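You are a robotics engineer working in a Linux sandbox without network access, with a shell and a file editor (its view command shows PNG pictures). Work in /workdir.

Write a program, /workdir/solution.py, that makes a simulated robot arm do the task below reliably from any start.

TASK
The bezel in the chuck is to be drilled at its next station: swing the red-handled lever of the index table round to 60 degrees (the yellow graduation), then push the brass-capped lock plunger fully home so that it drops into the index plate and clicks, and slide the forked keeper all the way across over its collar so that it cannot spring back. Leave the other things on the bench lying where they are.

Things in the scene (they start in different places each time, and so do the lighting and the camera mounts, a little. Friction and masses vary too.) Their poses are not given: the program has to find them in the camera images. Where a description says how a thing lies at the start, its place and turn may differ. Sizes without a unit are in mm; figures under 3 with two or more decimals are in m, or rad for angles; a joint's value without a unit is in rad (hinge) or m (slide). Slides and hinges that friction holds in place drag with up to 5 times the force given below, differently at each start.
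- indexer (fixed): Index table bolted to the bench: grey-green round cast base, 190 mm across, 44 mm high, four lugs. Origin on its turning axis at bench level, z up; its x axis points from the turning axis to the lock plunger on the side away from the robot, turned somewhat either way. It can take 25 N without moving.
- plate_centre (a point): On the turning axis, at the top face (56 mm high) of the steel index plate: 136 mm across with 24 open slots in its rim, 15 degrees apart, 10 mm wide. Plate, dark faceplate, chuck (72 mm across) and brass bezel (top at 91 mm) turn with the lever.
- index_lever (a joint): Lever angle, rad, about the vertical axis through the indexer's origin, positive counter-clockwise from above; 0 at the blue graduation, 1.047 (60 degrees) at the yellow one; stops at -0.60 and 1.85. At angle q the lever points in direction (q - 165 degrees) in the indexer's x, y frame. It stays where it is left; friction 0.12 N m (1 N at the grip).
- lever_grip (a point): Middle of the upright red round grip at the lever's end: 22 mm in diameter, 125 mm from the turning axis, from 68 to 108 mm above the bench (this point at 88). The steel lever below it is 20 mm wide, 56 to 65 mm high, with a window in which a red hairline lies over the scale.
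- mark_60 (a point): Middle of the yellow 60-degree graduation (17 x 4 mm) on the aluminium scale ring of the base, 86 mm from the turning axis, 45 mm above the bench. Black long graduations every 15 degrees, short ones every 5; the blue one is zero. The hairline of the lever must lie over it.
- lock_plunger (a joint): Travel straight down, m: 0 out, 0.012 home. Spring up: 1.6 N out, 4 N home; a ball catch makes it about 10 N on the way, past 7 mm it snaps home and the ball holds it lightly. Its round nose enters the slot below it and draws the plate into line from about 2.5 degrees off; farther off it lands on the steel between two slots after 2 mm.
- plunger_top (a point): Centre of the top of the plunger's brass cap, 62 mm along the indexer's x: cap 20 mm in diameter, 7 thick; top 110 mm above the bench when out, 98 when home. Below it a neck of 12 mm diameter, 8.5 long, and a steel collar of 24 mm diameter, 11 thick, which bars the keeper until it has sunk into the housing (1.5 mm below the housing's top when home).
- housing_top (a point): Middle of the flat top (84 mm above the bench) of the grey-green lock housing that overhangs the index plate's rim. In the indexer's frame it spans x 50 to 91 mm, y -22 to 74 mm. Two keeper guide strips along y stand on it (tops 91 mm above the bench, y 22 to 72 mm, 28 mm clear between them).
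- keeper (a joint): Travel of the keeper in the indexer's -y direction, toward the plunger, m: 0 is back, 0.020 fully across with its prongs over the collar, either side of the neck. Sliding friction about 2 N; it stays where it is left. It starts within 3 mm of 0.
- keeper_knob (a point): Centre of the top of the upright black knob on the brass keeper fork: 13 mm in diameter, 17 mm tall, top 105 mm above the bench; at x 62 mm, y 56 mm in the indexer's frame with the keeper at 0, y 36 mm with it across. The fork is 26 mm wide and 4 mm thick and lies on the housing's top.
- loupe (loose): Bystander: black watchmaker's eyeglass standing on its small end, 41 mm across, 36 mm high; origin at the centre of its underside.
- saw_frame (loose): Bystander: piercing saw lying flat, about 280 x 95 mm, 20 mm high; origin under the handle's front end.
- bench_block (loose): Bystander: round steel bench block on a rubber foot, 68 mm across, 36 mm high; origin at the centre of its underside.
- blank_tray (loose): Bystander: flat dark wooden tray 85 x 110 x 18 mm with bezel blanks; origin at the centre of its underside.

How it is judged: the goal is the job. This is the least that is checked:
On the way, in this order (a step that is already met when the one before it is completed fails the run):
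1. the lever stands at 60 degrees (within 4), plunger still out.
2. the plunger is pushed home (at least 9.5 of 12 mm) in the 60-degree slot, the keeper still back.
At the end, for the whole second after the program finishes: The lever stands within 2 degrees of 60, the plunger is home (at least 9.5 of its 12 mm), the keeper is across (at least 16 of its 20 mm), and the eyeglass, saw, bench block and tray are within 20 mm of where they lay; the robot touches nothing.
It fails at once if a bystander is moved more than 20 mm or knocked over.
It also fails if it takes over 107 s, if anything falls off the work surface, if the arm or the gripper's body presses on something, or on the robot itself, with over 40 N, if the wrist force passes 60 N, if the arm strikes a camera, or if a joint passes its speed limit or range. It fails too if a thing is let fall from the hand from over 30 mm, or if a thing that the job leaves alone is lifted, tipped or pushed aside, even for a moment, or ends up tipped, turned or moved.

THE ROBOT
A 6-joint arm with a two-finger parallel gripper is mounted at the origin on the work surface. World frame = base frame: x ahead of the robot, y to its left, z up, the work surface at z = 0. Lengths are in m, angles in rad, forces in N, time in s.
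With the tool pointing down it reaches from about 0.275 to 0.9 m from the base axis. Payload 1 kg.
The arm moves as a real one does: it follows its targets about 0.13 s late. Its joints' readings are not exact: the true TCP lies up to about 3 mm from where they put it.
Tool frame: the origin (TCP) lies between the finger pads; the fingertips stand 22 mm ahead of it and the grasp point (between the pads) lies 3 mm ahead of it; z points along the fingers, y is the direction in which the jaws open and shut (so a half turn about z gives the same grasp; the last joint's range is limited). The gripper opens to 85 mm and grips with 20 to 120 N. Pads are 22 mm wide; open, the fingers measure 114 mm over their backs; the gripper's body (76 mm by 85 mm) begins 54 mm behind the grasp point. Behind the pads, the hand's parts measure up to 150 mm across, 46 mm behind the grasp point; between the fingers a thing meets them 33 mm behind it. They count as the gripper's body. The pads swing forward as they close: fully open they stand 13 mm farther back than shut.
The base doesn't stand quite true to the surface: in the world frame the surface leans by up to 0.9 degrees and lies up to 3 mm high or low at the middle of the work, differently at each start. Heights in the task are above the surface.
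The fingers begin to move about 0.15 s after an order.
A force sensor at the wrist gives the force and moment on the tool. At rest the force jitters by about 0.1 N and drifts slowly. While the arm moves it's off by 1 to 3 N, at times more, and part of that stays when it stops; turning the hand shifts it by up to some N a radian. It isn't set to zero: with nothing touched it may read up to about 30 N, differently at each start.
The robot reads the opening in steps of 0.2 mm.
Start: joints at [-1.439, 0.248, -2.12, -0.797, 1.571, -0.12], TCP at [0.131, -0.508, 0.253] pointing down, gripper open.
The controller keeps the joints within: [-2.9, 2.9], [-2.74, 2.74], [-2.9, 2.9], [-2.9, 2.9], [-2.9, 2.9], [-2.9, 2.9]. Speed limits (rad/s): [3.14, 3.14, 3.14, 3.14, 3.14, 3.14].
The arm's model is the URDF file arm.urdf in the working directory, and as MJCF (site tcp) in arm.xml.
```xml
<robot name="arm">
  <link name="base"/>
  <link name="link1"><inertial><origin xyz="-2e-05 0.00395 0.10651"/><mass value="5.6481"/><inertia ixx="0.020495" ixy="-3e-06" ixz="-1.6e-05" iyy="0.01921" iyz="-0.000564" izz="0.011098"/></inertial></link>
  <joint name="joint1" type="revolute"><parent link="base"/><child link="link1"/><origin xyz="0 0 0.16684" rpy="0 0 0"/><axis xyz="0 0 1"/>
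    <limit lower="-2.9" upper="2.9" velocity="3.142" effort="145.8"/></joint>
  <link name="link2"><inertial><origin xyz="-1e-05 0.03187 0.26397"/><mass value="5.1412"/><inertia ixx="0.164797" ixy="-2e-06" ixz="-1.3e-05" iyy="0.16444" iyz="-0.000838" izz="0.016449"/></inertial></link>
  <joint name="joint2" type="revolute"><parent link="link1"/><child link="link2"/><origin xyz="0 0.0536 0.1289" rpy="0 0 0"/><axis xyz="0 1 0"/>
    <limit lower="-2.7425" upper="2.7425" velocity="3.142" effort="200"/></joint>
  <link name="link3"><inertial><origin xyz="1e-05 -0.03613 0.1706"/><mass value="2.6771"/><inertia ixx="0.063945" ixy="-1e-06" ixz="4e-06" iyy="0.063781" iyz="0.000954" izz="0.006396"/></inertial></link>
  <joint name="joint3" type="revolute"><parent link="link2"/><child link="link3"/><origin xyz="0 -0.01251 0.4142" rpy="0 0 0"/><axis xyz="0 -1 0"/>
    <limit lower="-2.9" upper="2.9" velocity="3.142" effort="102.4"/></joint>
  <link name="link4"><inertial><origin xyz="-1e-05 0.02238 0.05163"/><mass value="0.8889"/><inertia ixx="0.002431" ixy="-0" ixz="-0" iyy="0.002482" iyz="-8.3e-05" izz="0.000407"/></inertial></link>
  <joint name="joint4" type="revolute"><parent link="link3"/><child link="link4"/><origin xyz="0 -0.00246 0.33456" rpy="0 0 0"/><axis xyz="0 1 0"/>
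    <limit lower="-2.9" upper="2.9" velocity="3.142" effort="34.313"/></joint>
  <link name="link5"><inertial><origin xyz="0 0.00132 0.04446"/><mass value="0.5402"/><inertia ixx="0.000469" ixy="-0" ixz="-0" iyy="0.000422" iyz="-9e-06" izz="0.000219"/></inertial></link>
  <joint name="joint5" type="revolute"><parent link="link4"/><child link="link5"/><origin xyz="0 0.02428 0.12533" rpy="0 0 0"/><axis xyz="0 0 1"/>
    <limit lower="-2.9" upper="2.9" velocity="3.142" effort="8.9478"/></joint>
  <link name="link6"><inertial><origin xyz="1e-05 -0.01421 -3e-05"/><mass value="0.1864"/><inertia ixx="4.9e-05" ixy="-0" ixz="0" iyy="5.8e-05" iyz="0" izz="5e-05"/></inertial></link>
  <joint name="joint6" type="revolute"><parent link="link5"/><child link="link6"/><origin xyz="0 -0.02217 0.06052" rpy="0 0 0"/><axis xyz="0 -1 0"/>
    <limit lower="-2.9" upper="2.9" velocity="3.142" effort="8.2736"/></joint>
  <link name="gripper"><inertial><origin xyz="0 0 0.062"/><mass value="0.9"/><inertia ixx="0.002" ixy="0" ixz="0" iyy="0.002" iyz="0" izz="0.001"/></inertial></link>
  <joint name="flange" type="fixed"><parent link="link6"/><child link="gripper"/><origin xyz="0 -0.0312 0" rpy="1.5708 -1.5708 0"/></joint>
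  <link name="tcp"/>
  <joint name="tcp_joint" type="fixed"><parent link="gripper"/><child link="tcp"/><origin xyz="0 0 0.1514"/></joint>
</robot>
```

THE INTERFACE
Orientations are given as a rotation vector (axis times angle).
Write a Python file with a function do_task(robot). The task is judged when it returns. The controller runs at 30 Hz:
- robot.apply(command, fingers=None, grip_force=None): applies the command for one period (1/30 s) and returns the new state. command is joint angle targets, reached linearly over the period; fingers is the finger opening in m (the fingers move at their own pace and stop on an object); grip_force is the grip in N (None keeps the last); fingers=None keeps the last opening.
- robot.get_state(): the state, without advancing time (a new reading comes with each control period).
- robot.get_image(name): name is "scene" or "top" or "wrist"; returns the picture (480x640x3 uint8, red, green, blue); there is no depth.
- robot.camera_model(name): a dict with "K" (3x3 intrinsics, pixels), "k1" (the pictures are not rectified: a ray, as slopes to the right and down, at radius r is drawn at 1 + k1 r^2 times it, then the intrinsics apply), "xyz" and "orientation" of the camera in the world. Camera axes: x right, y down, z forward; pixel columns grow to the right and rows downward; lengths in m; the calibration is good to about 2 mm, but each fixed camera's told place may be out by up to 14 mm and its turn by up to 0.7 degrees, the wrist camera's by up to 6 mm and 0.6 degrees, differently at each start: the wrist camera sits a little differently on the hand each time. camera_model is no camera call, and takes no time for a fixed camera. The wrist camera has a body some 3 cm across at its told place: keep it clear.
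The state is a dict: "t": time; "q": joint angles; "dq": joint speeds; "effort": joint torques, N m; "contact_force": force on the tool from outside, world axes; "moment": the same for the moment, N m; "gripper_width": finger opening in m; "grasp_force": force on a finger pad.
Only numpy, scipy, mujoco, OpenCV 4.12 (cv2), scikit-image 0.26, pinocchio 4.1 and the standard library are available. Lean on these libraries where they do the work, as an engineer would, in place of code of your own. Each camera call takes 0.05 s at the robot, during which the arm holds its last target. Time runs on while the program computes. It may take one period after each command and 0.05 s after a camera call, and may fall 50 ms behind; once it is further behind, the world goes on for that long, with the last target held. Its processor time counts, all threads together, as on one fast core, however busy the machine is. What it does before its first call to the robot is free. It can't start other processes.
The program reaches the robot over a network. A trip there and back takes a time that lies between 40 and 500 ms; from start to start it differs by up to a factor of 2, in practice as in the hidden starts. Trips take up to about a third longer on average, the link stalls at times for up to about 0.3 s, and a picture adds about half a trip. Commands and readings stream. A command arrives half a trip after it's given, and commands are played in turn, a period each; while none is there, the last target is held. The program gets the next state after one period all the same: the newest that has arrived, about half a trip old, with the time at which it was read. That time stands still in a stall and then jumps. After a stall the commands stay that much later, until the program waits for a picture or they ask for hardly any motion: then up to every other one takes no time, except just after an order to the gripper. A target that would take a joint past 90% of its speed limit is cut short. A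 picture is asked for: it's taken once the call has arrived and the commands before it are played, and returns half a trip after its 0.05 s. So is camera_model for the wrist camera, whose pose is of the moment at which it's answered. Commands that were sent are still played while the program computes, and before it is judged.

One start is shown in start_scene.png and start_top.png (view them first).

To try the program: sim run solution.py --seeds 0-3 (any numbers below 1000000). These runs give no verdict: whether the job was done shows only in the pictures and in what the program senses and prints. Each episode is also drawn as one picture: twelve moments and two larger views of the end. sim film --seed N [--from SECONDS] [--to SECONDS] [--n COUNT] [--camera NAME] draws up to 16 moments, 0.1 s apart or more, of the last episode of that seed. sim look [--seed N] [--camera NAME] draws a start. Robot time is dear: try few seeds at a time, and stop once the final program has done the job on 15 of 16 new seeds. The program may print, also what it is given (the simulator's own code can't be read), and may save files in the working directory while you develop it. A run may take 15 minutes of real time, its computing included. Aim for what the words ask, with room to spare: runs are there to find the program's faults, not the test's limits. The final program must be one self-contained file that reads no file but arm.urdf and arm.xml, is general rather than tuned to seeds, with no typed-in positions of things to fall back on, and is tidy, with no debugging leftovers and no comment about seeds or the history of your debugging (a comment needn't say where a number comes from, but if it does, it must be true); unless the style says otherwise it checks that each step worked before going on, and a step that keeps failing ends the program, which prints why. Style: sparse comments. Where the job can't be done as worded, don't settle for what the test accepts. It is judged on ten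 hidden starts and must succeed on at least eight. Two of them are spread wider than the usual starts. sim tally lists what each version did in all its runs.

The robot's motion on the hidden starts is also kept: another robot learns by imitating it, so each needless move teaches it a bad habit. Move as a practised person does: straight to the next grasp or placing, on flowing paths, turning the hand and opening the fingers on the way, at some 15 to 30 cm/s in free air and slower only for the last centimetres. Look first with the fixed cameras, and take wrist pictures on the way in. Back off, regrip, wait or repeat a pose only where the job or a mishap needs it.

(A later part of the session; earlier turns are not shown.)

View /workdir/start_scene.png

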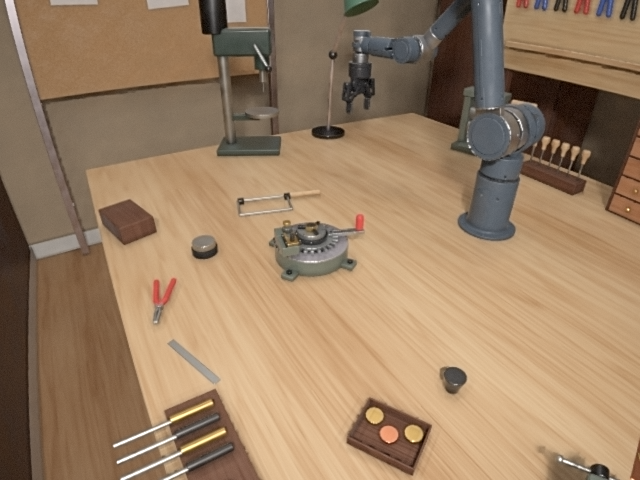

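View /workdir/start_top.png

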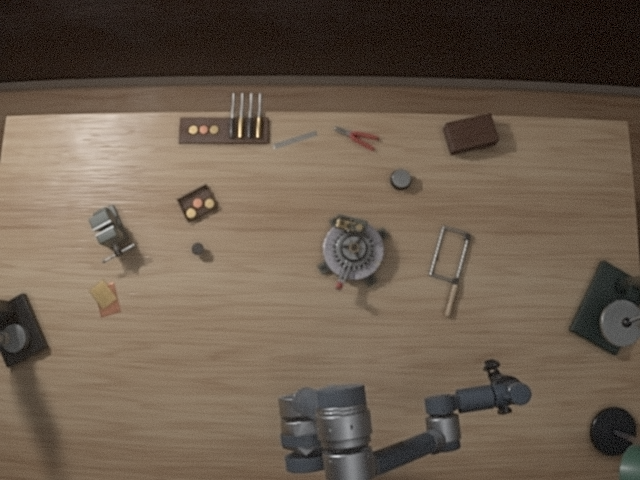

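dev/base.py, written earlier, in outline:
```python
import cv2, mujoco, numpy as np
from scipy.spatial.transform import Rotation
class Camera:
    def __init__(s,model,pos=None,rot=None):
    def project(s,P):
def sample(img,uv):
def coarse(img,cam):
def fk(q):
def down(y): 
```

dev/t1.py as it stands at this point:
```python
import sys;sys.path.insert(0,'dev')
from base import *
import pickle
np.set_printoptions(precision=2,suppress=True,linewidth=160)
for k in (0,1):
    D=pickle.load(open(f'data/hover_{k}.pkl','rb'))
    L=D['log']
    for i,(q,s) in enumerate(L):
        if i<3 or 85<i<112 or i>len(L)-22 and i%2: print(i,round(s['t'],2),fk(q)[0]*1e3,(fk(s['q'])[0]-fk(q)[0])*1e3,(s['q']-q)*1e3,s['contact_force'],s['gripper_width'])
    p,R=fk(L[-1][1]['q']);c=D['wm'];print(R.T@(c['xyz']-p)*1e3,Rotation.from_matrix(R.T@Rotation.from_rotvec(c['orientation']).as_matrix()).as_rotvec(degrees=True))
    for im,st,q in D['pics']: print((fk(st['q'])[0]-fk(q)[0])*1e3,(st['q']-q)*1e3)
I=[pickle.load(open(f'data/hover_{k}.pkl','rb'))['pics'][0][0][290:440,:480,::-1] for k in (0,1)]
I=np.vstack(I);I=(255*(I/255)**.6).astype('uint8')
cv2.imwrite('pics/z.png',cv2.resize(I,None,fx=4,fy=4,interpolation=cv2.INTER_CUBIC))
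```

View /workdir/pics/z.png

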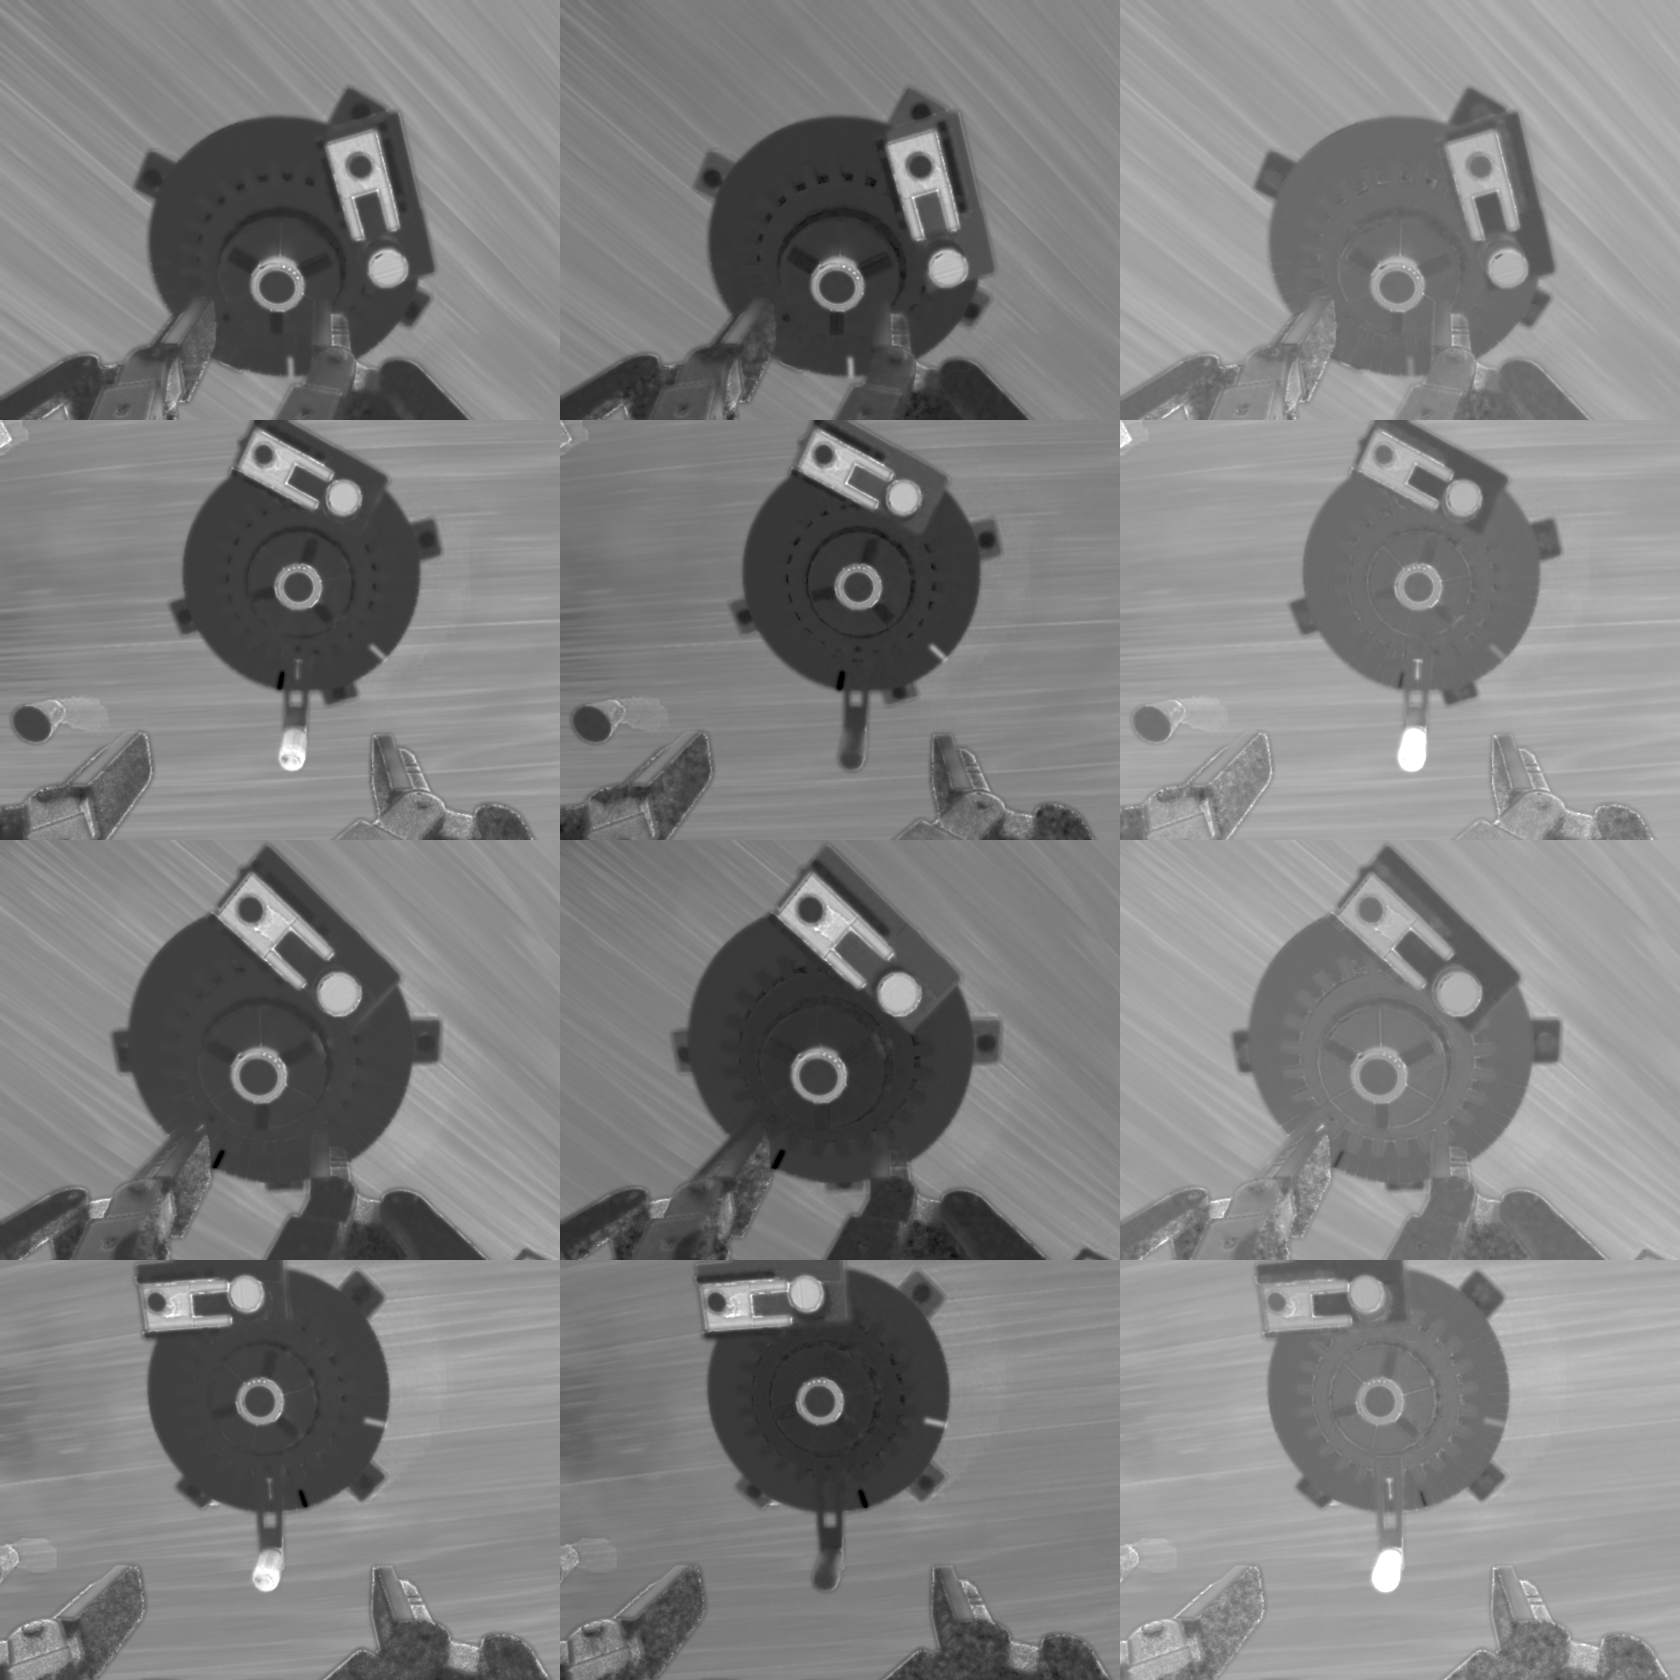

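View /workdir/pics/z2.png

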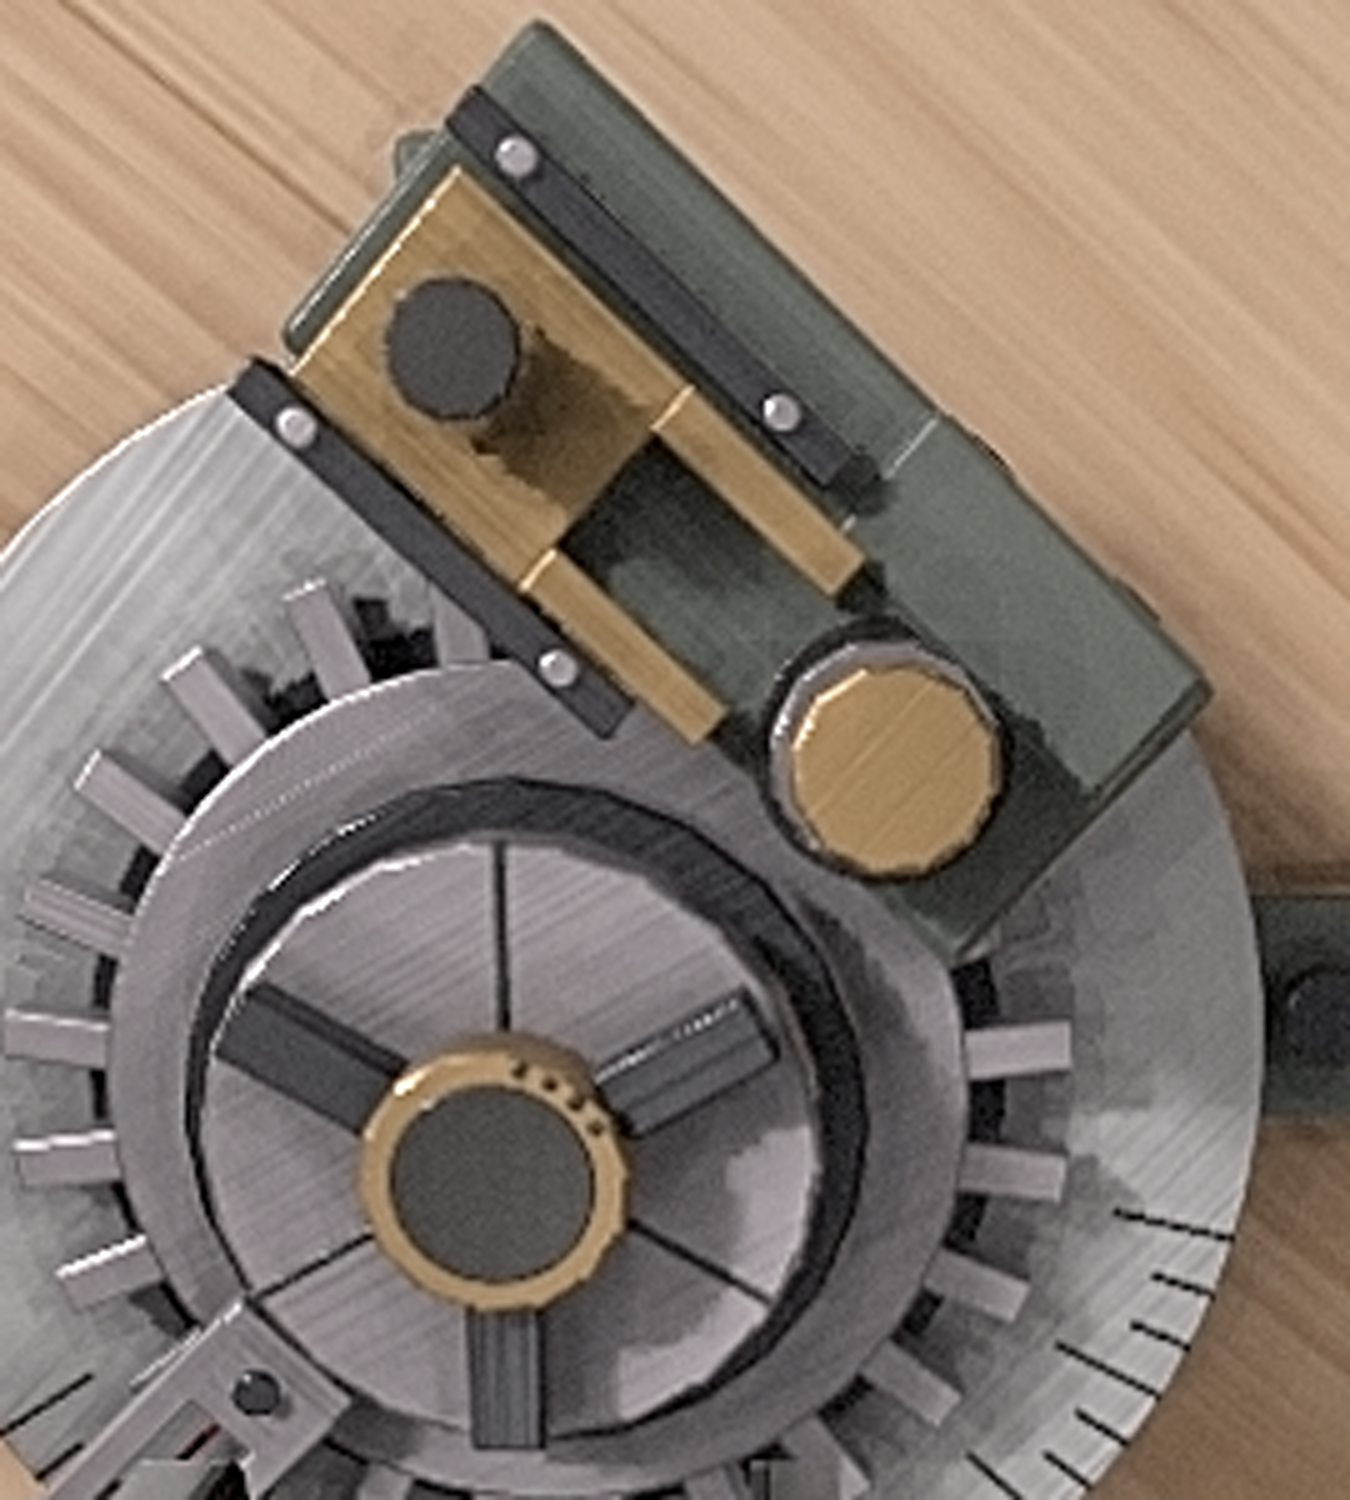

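```bash
cd /workdir; cat > dev/vision.py <<'E'
"""Index table: swing the lever to 60 degrees, press the plunger home, slide the keeper across."""
import os
from collections import namedtuple

import cv2
import mujoco
import numpy as np
from scipy.interpolate import BPoly
from scipy.linalg import cholesky
from scipy.ndimage import gaussian_filter1d
from scipy.optimize import least_squares
from scipy.spatial.transform import Rotation

cv2.setNumThreads(1)

MM = 1e-3
DEG = np.pi / 180
PERIOD = 1 / 30

# Indexer, in its own frame.
RING_RADIUS, RING_Z = 95 * MM, 45 * MM
GRIP_ARM, GRIP_RADIUS, GRIP_TOP = 125 * MM, 11 * MM, 108 * MM
LEVER_ZERO, LEVER_GOAL = -165 * DEG, 60 * DEG
LOCK_X, CAP_TOP, PLUNGER_TRAVEL = 62 * MM, 110 * MM, 12 * MM
KNOB_Y, KNOB_RADIUS, KNOB_TOP, KEEPER_TRAVEL = 56 * MM, 6.5 * MM, 105 * MM, 20 * MM
FORK_TOP = 88 * MM

# Gripper, in the tool frame.
TIP_SHUT, TIP_OPEN, PAD_HALF_WIDTH = 22 * MM, 9 * MM, 11 * MM

# Layout of the estimated state: wrist camera mount error, indexer pose, indexer joints.
MOUNT_SHIFT, MOUNT_TURN, ORIGIN, LEAN = slice(0, 3), slice(3, 6), slice(6, 9), slice(9, 11)
YAW, LEVER, PLUNGER, KEEPER = 11, 12, 13, 14


class StepFailed(Exception):
    pass


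def wrap(angle):
    return (angle + np.pi) % (2 * np.pi) - np.pi


def polar(radius, angle, z):
    return np.stack(np.broadcast_arrays(radius * np.cos(angle), radius * np.sin(angle), z), -1)


def turn_z(angle):
    c, s = np.cos(angle), np.sin(angle)
    return np.array([[c, -s, 0], [s, c, 0], [0, 0, 1]])


def matrix(rotvec):
    return cv2.Rodrigues(np.asarray(rotvec, float))[0]


# ---------------------------------------------------------------- pictures

class Camera(namedtuple("Camera", "K k1 pos rot")):
    @classmethod
    def from_model(cls, model):
        return cls(np.asarray(model["K"]), model["k1"], np.asarray(model["xyz"]), matrix(model["orientation"]))

    def moved(self, pos, rot):
        return self._replace(pos=pos + rot @ self.pos, rot=rot @ self.rot)

    def project(self, points):
        local = (points - self.pos) @ self.rot
        ray = local[..., :2] / local[..., 2:]
        ray = ray * (1 + self.k1 * (ray ** 2).sum(-1, keepdims=True))
        return ray * np.diag(self.K)[:2] + self.K[:2, 2]


def sample(channel, pixels, outside=0.0):
    return cv2.remap(channel, pixels.astype(np.float32), None, cv2.INTER_LINEAR, borderValue=outside)


def channels(image):
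    """Yellow is high on brass and wood and near zero on steel; red is high on the grip alone."""
    r, g, b = cv2.split(cv2.GaussianBlur(image.astype(np.float32), (0, 0), 0.8))
    light = (r + g + b) / 3
    level = np.median(light[::8, ::8])
    return {"light": light / level, "yellow": 4 * (g - b) / level, "red": 2 * (r - 2 * g + b) / level,
            "yellow hue": np.log((g + 8) / (b + 8)), "red hue": np.log((r + 8) * (b + 8) / (g + 8) ** 2)}


def find_disc(maps, camera, middle, reach, step):
    """Centre of the grey scale ring on the wooden bench, and the direction of the red grip from it."""
    ticks = np.arange(-reach, reach, step)
    x, y = np.meshgrid(middle[0] + ticks, middle[1] + ticks, indexing="ij")
    hue = maps["yellow hue"]
    plan = sample(hue, camera.project(np.dstack([x, y, np.full_like(x, RING_Z)])), float(np.median(hue[::8, ::8])))
    n = int(0.12 / step)
    radius = step * np.hypot(*np.mgrid[-n:n + 1, -n:n + 1])
    ring = (radius > 60 * MM) & (radius < RING_RADIUS)
    bench = (radius > RING_RADIUS) & (radius < 118 * MM)
    score = cv2.filter2D(plan, -1, np.float32(bench / bench.sum() - ring / ring.sum()))
    angles = np.arange(360) * DEG
    for _ in range(4):
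        best = np.unravel_index(score.argmax(), score.shape)
        centre = np.array([x[best], y[best], 0.0])
        circle = centre + polar(GRIP_ARM, angles, GRIP_TOP - GRIP_RADIUS)
        red = gaussian_filter1d(sample(maps["red hue"], camera.project(circle[None]))[0], 2, mode="wrap")
        if score[best] > 0.04 and red.max() - np.median(red) > 0.1:
            return centre, angles[red.argmax()]
        score[np.hypot(x - centre[0], y - centre[1]) < RING_RADIUS] = 0
    raise StepFailed("the index table with its red grip is not to be seen")


def find_yaw(maps, camera, centre):
    """Turn of the indexer at which the brass cap and fork, and the green housing by them, fit best."""
    def patch(xs, ys, z):
        return np.array([[x, y, z] for x in xs for y in ys]) * MM

    def mean_hue(points):
        turned = Rotation.from_euler("z", yaws[:, None]).as_matrix() @ points.T
        return sample(maps["yellow hue"], camera.project(centre + turned.transpose(0, 2, 1))).mean(1)

    yaws = np.arange(-90, 90) * DEG
    brass = np.vstack([patch((57, 62, 67), (-5, 0, 5), 110), patch((52, 72), range(20, 70, 8), 88)])
    plain = np.vstack([patch((56, 62, 68), (-18,), 84), patch((62,), (22, 30), 84), patch((40, 85), (0, 20, 40), 84)])
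    return yaws[(mean_hue(brass) - mean_hue(plain)).argmax()]


# An edge is a polyline on a part; in its channel it is brighter on its left, as seen from the camera.
Edge = namedtuple("Edge", "part channel points")


def line(part, channel, start, end, count):
    return Edge(part, channel, np.linspace(start, end, count + 1) * MM)


def pad_edges(opening):
    """Outline of the open pads' black inner faces."""
    y, tip, w = opening / 2 / MM, TIP_OPEN / MM, PAD_HALF_WIDTH / MM
    edges = []
    for side in (1, -1):
        for start, end in (((7, y, tip), (-7, y, tip)), ((-w, y, tip - 5), (-w, y, tip - 20)),
                           ((w, y, tip - 28), (w, y, tip - 6))):
            ends = np.array([start, end])[::side] * (1, side, 1)
            edges.append(line("hand", "light", *ends[::-1], 10))
    return edges


def part_pose(x, part):
    rot = matrix([*x[LEAN], 0]) @ turn_z(x[YAW])
    shift = {"cap": (0, 0, -x[PLUNGER]), "keeper": (0, -x[KEEPER], 0)}.get(part, (0, 0, 0))
    return x[ORIGIN] + rot @ shift, rot @ turn_z(LEVER_ZERO + x[LEVER]) if part == "lever" else rot


def indexer_edges(x, eye):
    """The indexer's colour edges as they show from the point `eye`."""
    def seen_from(part):
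        pos, rot = part_pose(x, part)
        return (eye - pos) @ rot / MM

    def cylinder(part, channel, centre, radius, bottom, top, count, sense):
        angles = sense * np.linspace(0, 2 * np.pi, count + 1)
        rim = polar(radius, angles, 0) + (*centre, 0)
        facing = ((seen_from(part) - rim) * polar(1, angles, 0)).sum(1) > 0
        rim[:, 2] = np.where(facing, bottom, top)
        return Edge(part, channel, rim * MM)

    def bar(part, channel, span, half_width, bottom, top, count, sense, angle=0.0):
        across = (seen_from(part) @ turn_z(angle))[1]
        sides = []
        for side in (1, -1):
            z = bottom if side * across > half_width else top
            ends = np.array([(r, side * half_width, z) for r in span])[::-side * sense] @ turn_z(angle).T
            sides.append(line(part, channel, *ends, count))
        return sides

    return [
        cylinder("base", "yellow", (0, 0), 95, 0, 45, 120, -1),
        cylinder("base", "yellow", (0, 0), BEZEL, 91, 91, 24, -1),
        cylinder("cap", "yellow", (62, 0), 10, 103, 110, 24, 1),
        cylinder("keeper", "yellow", (62, 56), 6.5, 88, 105, 20, -1),
        line("keeper", "yellow", (75, 18, 88), (75, 66, 88), 12),
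        line("keeper", "yellow", (49, 66, 88), (49, 18, 88), 12),
        *bar("base", "yellow", (79, 92), 2, 45, 45, 8, 1, LEVER_ZERO + LEVER_GOAL),
        *bar("base", "yellow", (79, 92), BLUE, 45, 45, 8, -1, LEVER_ZERO),
        *bar("lever", "yellow", (99, 112), 10, 56, 65, 10, -1),
        cylinder("lever", "red", (125, 0), 11, 68, 100, 24, 1),
    ]
BEZEL=10.5;BLUE=1.5

def find_steps(channel, pixels, normals, reach):
    """Offset along each normal to the strongest rise of the channel, and whether there is one."""
    offsets = np.arange(-reach - 1, reach + 1.1, 0.5)
    profile = sample(channel, pixels[:, None] + offsets[:, None] * normals[:, None], np.nan)
    rise = np.nan_to_num(profile[:, 2:] - profile[:, :-2])
    peak = rise[:, 1:-1].argmax(1) + 1
    before, top, after = (rise[np.arange(len(rise)), peak + k] for k in (-1, 0, 1))
    found = (top > 0.06) & (top >= before) & (top >= after)
    fraction = 0.5 * (after - before) / np.maximum(2 * top - before - after, 1e-6)
    return offsets[peak + 1] + 0.5 * fraction, found


class Estimate:
    """Camera mount, indexer pose and joint values with their covariance, refined picture by picture."""

    def __init__(self, mount):
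        self.mount = mount
        self.x = np.zeros(15)
        self.cov = np.diag(np.r_[[3 * MM] * 3, [0.3 * DEG] * 3, 20 * MM, 20 * MM, 4 * MM, [0.5 * DEG] * 2,
                                 5 * DEG, 5 * DEG, 0.1 * MM, 2 * MM] ** 2)

    def camera(self, x=None):
        x = self.x if x is None else x
        return self.mount._replace(pos=self.mount.pos + x[MOUNT_SHIFT], rot=matrix(x[MOUNT_TURN]) @ self.mount.rot)

    def point(self, local):
        pos, rot = part_pose(self.x, "base")
        return pos + np.asarray(local) @ rot.T

    def expect(self, index, value, spread):
        self.x[index] = value
        self.cov[index, :] = self.cov[:, index] = 0
        self.cov[index, index] = spread ** 2

    def pixels(self, x, hand, parts, points):
        camera = self.camera(x)
        local = points.copy()
        for part, rows in parts.items():
            if part != "hand":
                pos, rot = part_pose(x, part)
                local[rows] = (pos + points[rows] @ rot.T - hand[0]) @ hand[1]
        return camera.project(local)

    def fit(self, maps, hand, outline, reaches):
        """Draws the outline onto the picture's edges; returns, for each part, the share that matches."""
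        prior, weight = self.x.copy(), cholesky(np.linalg.inv(self.cov))
        for reach in reaches:
            edges = outline(self.x, self.camera().moved(*hand).pos)
            starts = np.vstack([e.points[:-1] for e in edges])
            ends = np.vstack([e.points[1:] for e in edges])
            part, channel = np.array([e[:2] for e in edges for _ in e.points[1:]]).T
            parts = {name: part == name for name in set(part)}

            pixels = self.pixels(self.x, hand, parts, starts)
            along = self.pixels(self.x, hand, parts, ends) - pixels
            normals = along[:, ::-1] * (1, -1) / np.linalg.norm(along, axis=1, keepdims=True)
            offset, found = np.zeros(len(pixels)), np.zeros(len(pixels), bool)
            for name in set(channel):
                rows = channel == name
                offset[rows], found[rows] = find_steps(maps[name], pixels[rows], normals[rows], reach)

            slopes = np.stack([((self.pixels(self.x + nudge, hand, parts, starts) - pixels) * normals).sum(1)
                               for nudge in 1e-5 * np.eye(len(prior))], 1) / 1e-5
            design = np.vstack([slopes[found], weight])
            wanted = np.r_[offset[found], weight @ (prior - self.x)]
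            scale = np.r_[np.full(found.sum(), reach / 4), np.full(len(prior), 1e3)]
            step = np.zeros(len(prior))
            for _ in range(8):
                trust = 1 / (1 + ((design @ step - wanted) / scale) ** 2)
                information = design.T @ (design * trust[:, None])
                step = np.linalg.solve(information, design.T @ (trust * wanted))
            self.x = self.x + step
        self.cov = np.linalg.inv(information)
        matched = found & (abs(offset - slopes @ step) < 1.2)
        self.dbg=(pixels,normals,offset,found,edges)
        return {name: matched[rows].mean() for name, rows in parts.items()}
E
cat > dev/t3.py <<'E'
import sys;sys.path.insert(0,'dev')
from vision import *
from base import fk
import pickle,time
np.set_printoptions(precision=2,suppress=True,linewidth=200)
def draw(im,e,S=3):
    px,n,o,f,edges=e.dbg
    for p,nn,oo,ff in zip(px,n,o,f):
        cv2.circle(im,tuple(((p+.5)*S).astype(int).tolist()),2,(0,255,0) if ff and abs(oo)<1.2 else (0,0,255),-1)
        cv2.line(im,tuple(((p+.5)*S).astype(int).tolist()),tuple(((p+nn*2+.5)*S).astype(int).tolist()),(255,255,0))
    i=0;s=[]
    for E in edges:
        k=len(E.points)-1;ff=f[i:i+k];s.append(f'{np.median(o[i:i+k][ff]) if ff.any() else 0:.2f}({ff.sum()})');i+=k
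    print('   ',' '.join(s))
U=np.array([1e3]*3+[1/DEG]*3+[1e3]*3+[1/DEG]*4+[1e3]*2)
if __name__=='__main__':
  for k in (0,1):
    D=pickle.load(open(f'data/hover_{k}.pkl','rb'))
    p,R=fk(D['log'][-1][1]['q']);mount=Camera.from_model(D['wm']).moved(-R.T@p,R.T)
    e=Estimate(mount);out=[]
    for j,(im,st,q) in enumerate(D['pics']):
        t=time.time();hand=fk(st['q']);maps=channels(im);big=cv2.resize(im[...,::-1],None,fx=3,fy=3,interpolation=cv2.INTER_CUBIC)
        if j==0:
            print(e.fit(maps,hand,lambda x,eye:pad_edges(st['gripper_width']),(20,10,4,2)));draw(big,e);print(e.x*U)
            cam=e.camera().moved(*hand);c,a=find_disc(maps,cam,D['c'],.18,.002);y=find_yaw(maps,cam,c)
            e.x[ORIGIN]=c;e.x[YAW]=y;e.x[LEVER]=wrap(a-y-LEVER_ZERO);print(e.x*U)
        else: e.cov[6:9,6:9]+=np.eye(3)*(.5e-3)**2;e.cov[11,11]+=(.1*DEG)**2
        print(e.fit(maps,hand,indexer_edges,(8,5,3,2)),time.time()-t);draw(big,e);print(e.x*U)
        cv2.imwrite(f'pics/o{k}{j}.png',big)
E
python dev/t3.py
```

View /workdir/pics/o00.png

```text
{np.str_('hand'): np.float64(0.85)}
    -0.02(10) 0.65(10) 0.43(1) 0.09(10) 0.78(10) 0.52(10)
[ 4.53 -0.6   0.55  0.21  0.13 -0.05  0.    0.    0.    0.    0.    0.    0.    0.    0.  ]
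[  4.53  -0.6    0.55   0.21   0.13  -0.05 565.     1.     0.     0.     0.   -32.    10.     0.     0.  ]
{np.str_('lever'): np.float64(0.5909090909090909), np.str_('base'): np.float64(0.6875), np.str_('cap'): np.float64(0.7916666666666666), np.str_('keeper'): np.float64(0.5909090909090909)} 0.07665276527404785
    -0.16(74) 1.09(24) 0.75(24) -1.51(8) -0.58(12) -0.16(12) -0.22(8) -0.14(8) 0.86(8) 0.42(8) -0.16(10) -0.13(10) 0.14(15)
[  4.5   -0.87   0.41   0.11   0.15  -0.08 562.73   2.97  -4.54   0.38  -0.05 -31.85  10.05   0.01  -1.68]
{np.str_('lever'): np.float64(0.5454545454545454), np.str_('base'): np.float64(0.5795454545454546), np.str_('cap'): np.float64(0.0), np.str_('keeper'): np.float64(0.0)} 0.05034184455871582
    -0.00(66) 1.83(21) 0.00(0) 0.00(0) 0.00(0) 0.00(0) 0.02(8) 0.06(8) 0.55(8) 0.05(8) -0.26(10) -0.19(10) -0.27(9)
[  4.68  -1.25   0.4    0.     0.08  -0.18 562.19   2.24  -4.25   0.31   0.07 -31.68   9.96   0.01  -1.66]
{np.str_('lever'): np.float64(0.045454545454545456), np.str_('base'): np.float64(0.48863636363636365), np.str_('cap'): np.float64(0.4166666666666667), np.str_('keeper'): np.float64(0.5909090909090909)} 0.05118727684020996
    -0.00(60) 1.14(24) 1.69(23) 0.27(14) -0.59(12) -0.32(12) -0.11(8) -0.04(8) 0.00(0) 0.00(0) 0.00(0) 0.21(3) 0.00(0)
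[  4.84  -1.07   0.6    0.1    0.01  -0.2  562.09   2.65  -4.39   0.42   0.07 -31.69   9.95   0.01  -1.29]
{np.str_('lever'): np.float64(0.18181818181818182), np.str_('base'): np.float64(0.3977272727272727), np.str_('cap'): np.float64(0.08333333333333333), np.str_('keeper'): np.float64(0.6590909090909091)} 0.0422513484954834
    0.05(42) 0.79(20) 0.86(8) -0.36(19) -0.48(12) -0.15(12) 0.00(0) 0.00(0) 0.69(8) 0.35(8) -0.73(10) 0.00(0) 0.00(0)
[  4.74  -0.67   0.66   0.23   0.06  -0.13 562.22   2.57  -4.1    0.58  -0.06 -31.89   9.91   0.01  -0.44]
{np.str_('hand'): np.float64(0.9333333333333333)}
    0.08(10) 0.30(10) -1.19(7) -0.04(10) 0.77(10) 0.42(10)
[ 0.08 -0.02  4.3   0.05  0.08  0.17  0.    0.    0.    0.    0.    0.    0.    0.    0.  ]
[  0.08  -0.02   4.3    0.05   0.08   0.17 617.    -2.     0.     0.     0.    -6.   -16.     0.     0.  ]
{np.str_('lever'): np.float64(0.5909090909090909), np.str_('base'): np.float64(0.6931818181818182), np.str_('cap'): np.float64(0.375), np.str_('keeper'): np.float64(0.9090909090909091)} 0.05864119529724121
    -0.05(76) 1.02(24) 1.21(18) -0.67(18) -0.82(12) -0.04(12) -0.19(8) -0.02(8) 0.80(8) 0.37(8) -0.43(10) -0.64(10) 0.42(15)
[  0.18  -0.28   4.22  -0.05   0.03   0.14 620.36  -0.85  -6.28   0.51  -0.33  -4.5  -17.74   0.01   0.84]
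{np.str_('lever'): np.float64(0.5), np.str_('base'): np.float64(0.5681818181818182), np.str_('cap'): np.float64(0.0), np.str_('keeper'): np.float64(0.0)} 0.040590524673461914
    -0.08(61) 1.54(15) 0.00(0) 0.00(0) 0.00(0) 0.00(0) 0.22(8) 0.11(8) 0.46(8) 0.08(8) -0.95(10) -0.55(10) 0.29(8)
[  0.2   -0.67   4.09  -0.16   0.06   0.03 620.38  -1.64  -6.22   0.47  -0.3   -4.37 -17.79   0.     0.77]
{np.str_('lever'): np.float64(0.22727272727272727), np.str_('base'): np.float64(0.4943181818181818), np.str_('cap'): np.float64(0.5416666666666666), np.str_('keeper'): np.float64(0.75)} 0.039679527282714844
    -0.02(63) 0.86(17) 1.17(24) 0.02(11) -0.57(12) -0.57(12) 0.00(0) 0.00(0) 0.40(8) 0.40(8) 0.00(0) -0.29(10) 0.00(0)
[  0.25  -0.71   4.11  -0.18   0.03   0.03 619.76  -1.47  -5.97   0.43  -0.28  -4.23 -17.75   0.01   0.67]
{np.str_('lever'): np.float64(0.20454545454545456), np.str_('base'): np.float64(0.48295454545454547), np.str_('cap'): np.float64(0.25), np.str_('keeper'): np.float64(0.6818181818181818)} 0.04004311561584473
    -0.06(65) 1.21(18) 1.63(24) -0.37(12) -0.28(12) -1.09(12) 0.00(0) 0.00(0) 0.21(8) 0.44(8) -0.78(10) -1.60(10) 2.09(1)
[  0.05  -0.8    3.9   -0.26   0.12   0.08 620.17  -2.55  -6.2    0.35  -0.38  -4.32 -17.77   0.01   0.65]
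```

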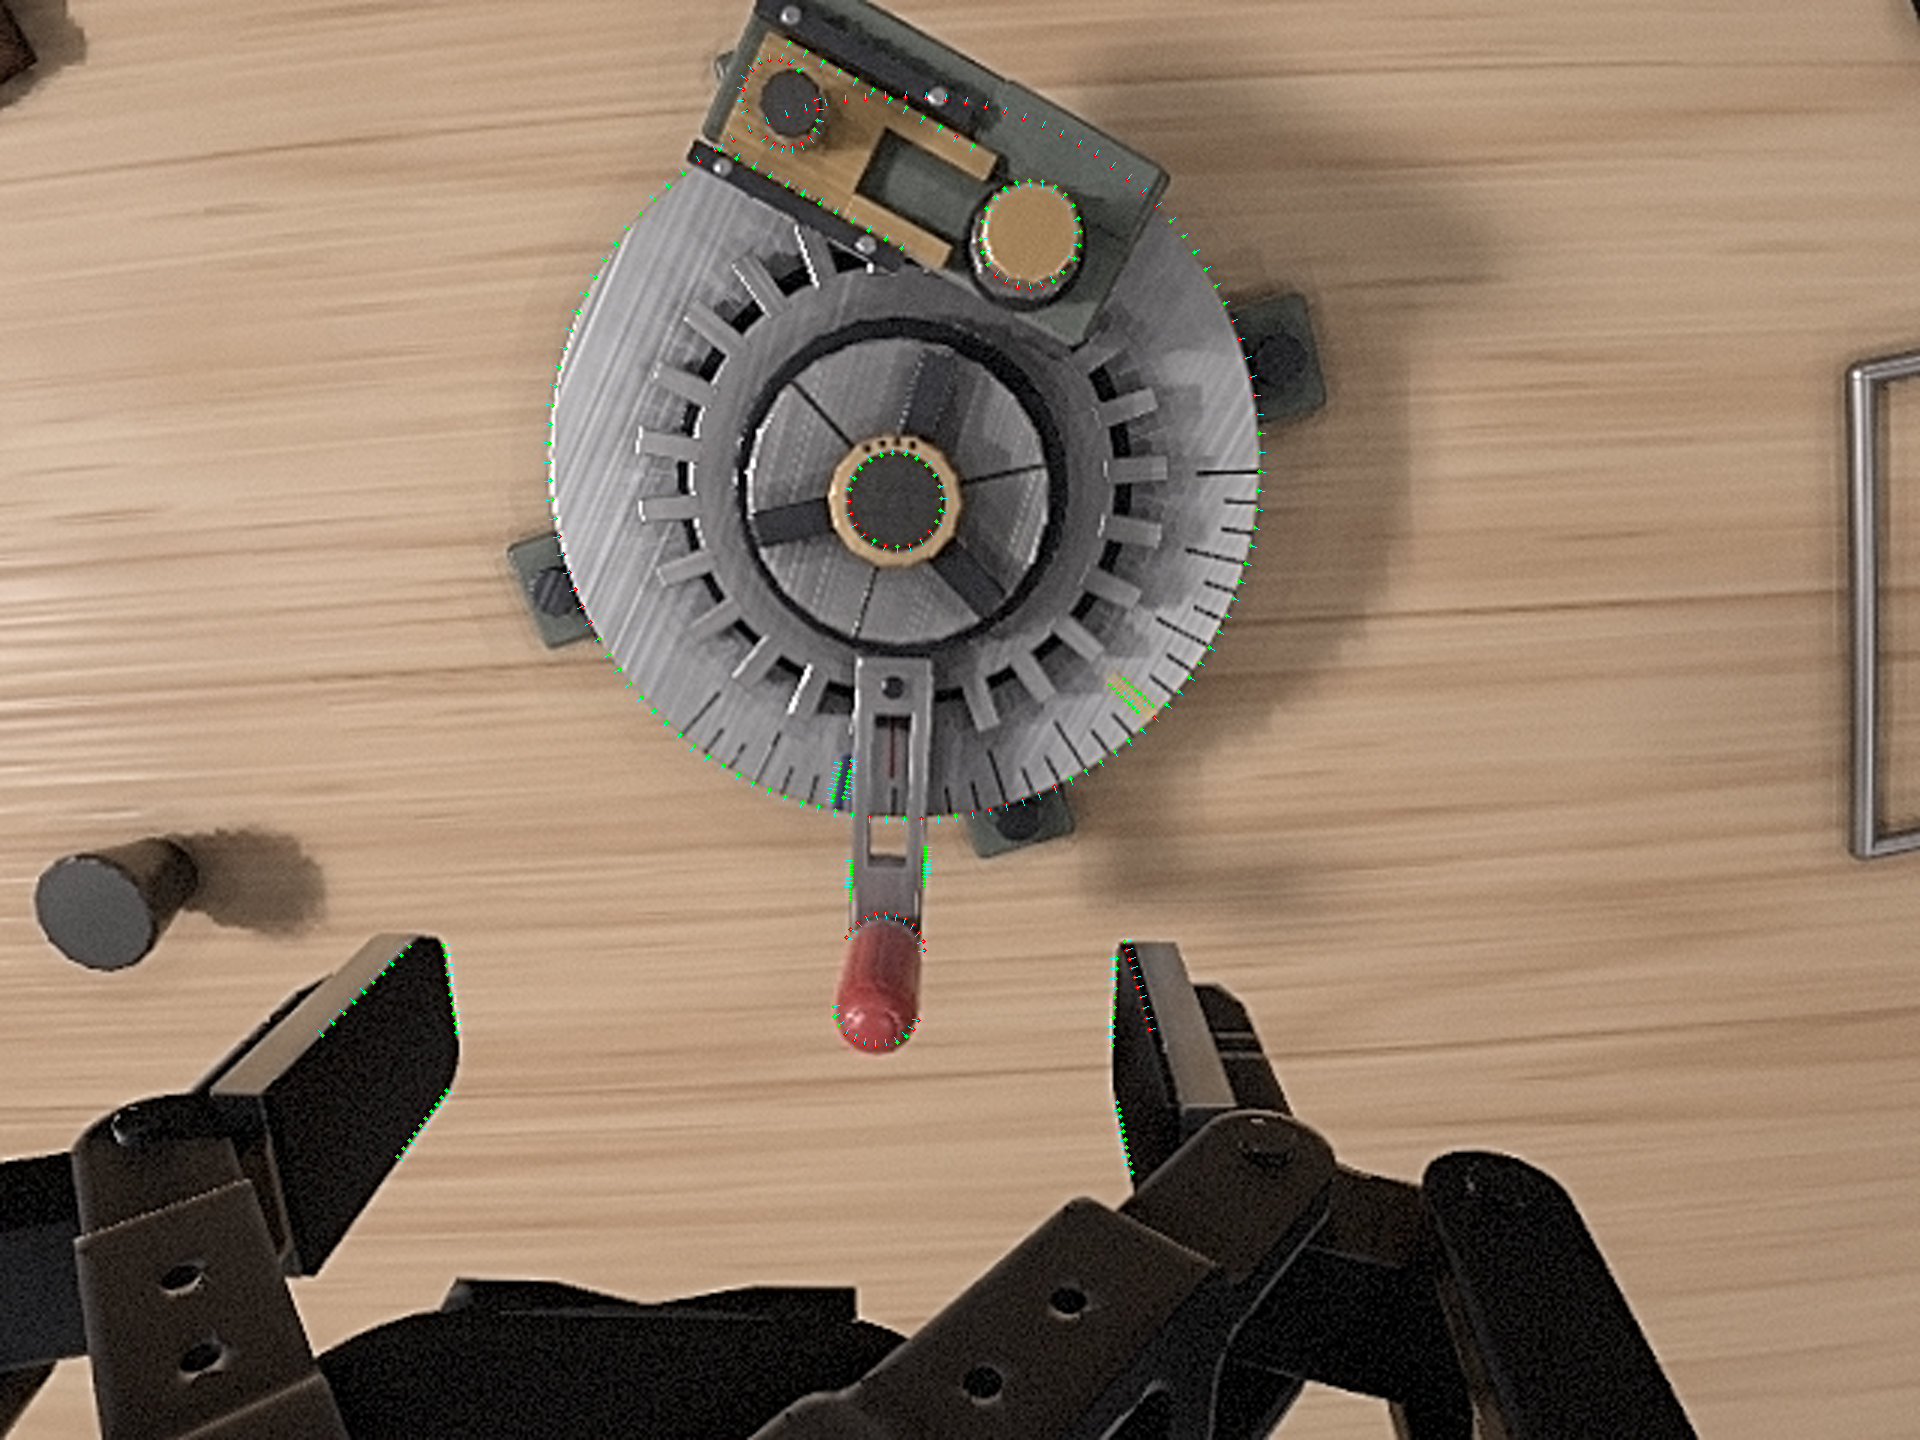

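```bash
cd /workdir; cat > dev/t4.py <<'E'
import sys;sys.path.insert(0,'dev')
from t3 import *
out=[]
for k in (0,1):
    D=pickle.load(open(f'data/hover_{k}.pkl','rb'))
    p,R=fk(D['log'][-1][1]['q']);mount=Camera.from_model(D['wm']).moved(-R.T@p,R.T)
    e=Estimate(mount)
    for j,(im,st,q) in enumerate(D['pics'][:3]):
        hand=fk(st['q']);maps=channels(im)
        if j==0:
            e.fit(maps,hand,lambda x,eye:pad_edges(st['gripper_width']),(20,10,4,2))
            cam=e.camera().moved(*hand);c,a=find_disc(maps,cam,D['c'],.18,.002);y=find_yaw(maps,cam,c)
            e.x[ORIGIN]=c;e.x[YAW]=y;e.x[LEVER]=wrap(a-y-LEVER_ZERO)
        else: e.cov[6:9,6:9]+=np.eye(3)*(.5e-3)**2;e.cov[11,11]+=(.1*DEG)**2
        e.fit(maps,hand,indexer_edges,(8,5,3,2))
    for z in (88,105):
        Y,X=np.meshgrid(np.arange(-20,80,.1),np.arange(42,82,.1))
        v=sample(im[...,::-1].copy(),e.camera().moved(*hand).project(e.point(np.dstack([X,Y,0*X+z])*MM)))
        for y in range(-20,80,10):cv2.line(v,((y+20)*10,0),((y+20)*10,400),(0,255,255));cv2.putText(v,str(y),((y+20)*10+2,14),0,.5,(0,0,255))
        for x in (49,62,75):cv2.line(v,(0,(x-42)*10),(1000,(x-42)*10),(0,255,255))
        out.append(v)
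cv2.imwrite('pics/z.png',np.vstack(out))
E
python dev/t4.py
```

View /workdir/pics/z.png

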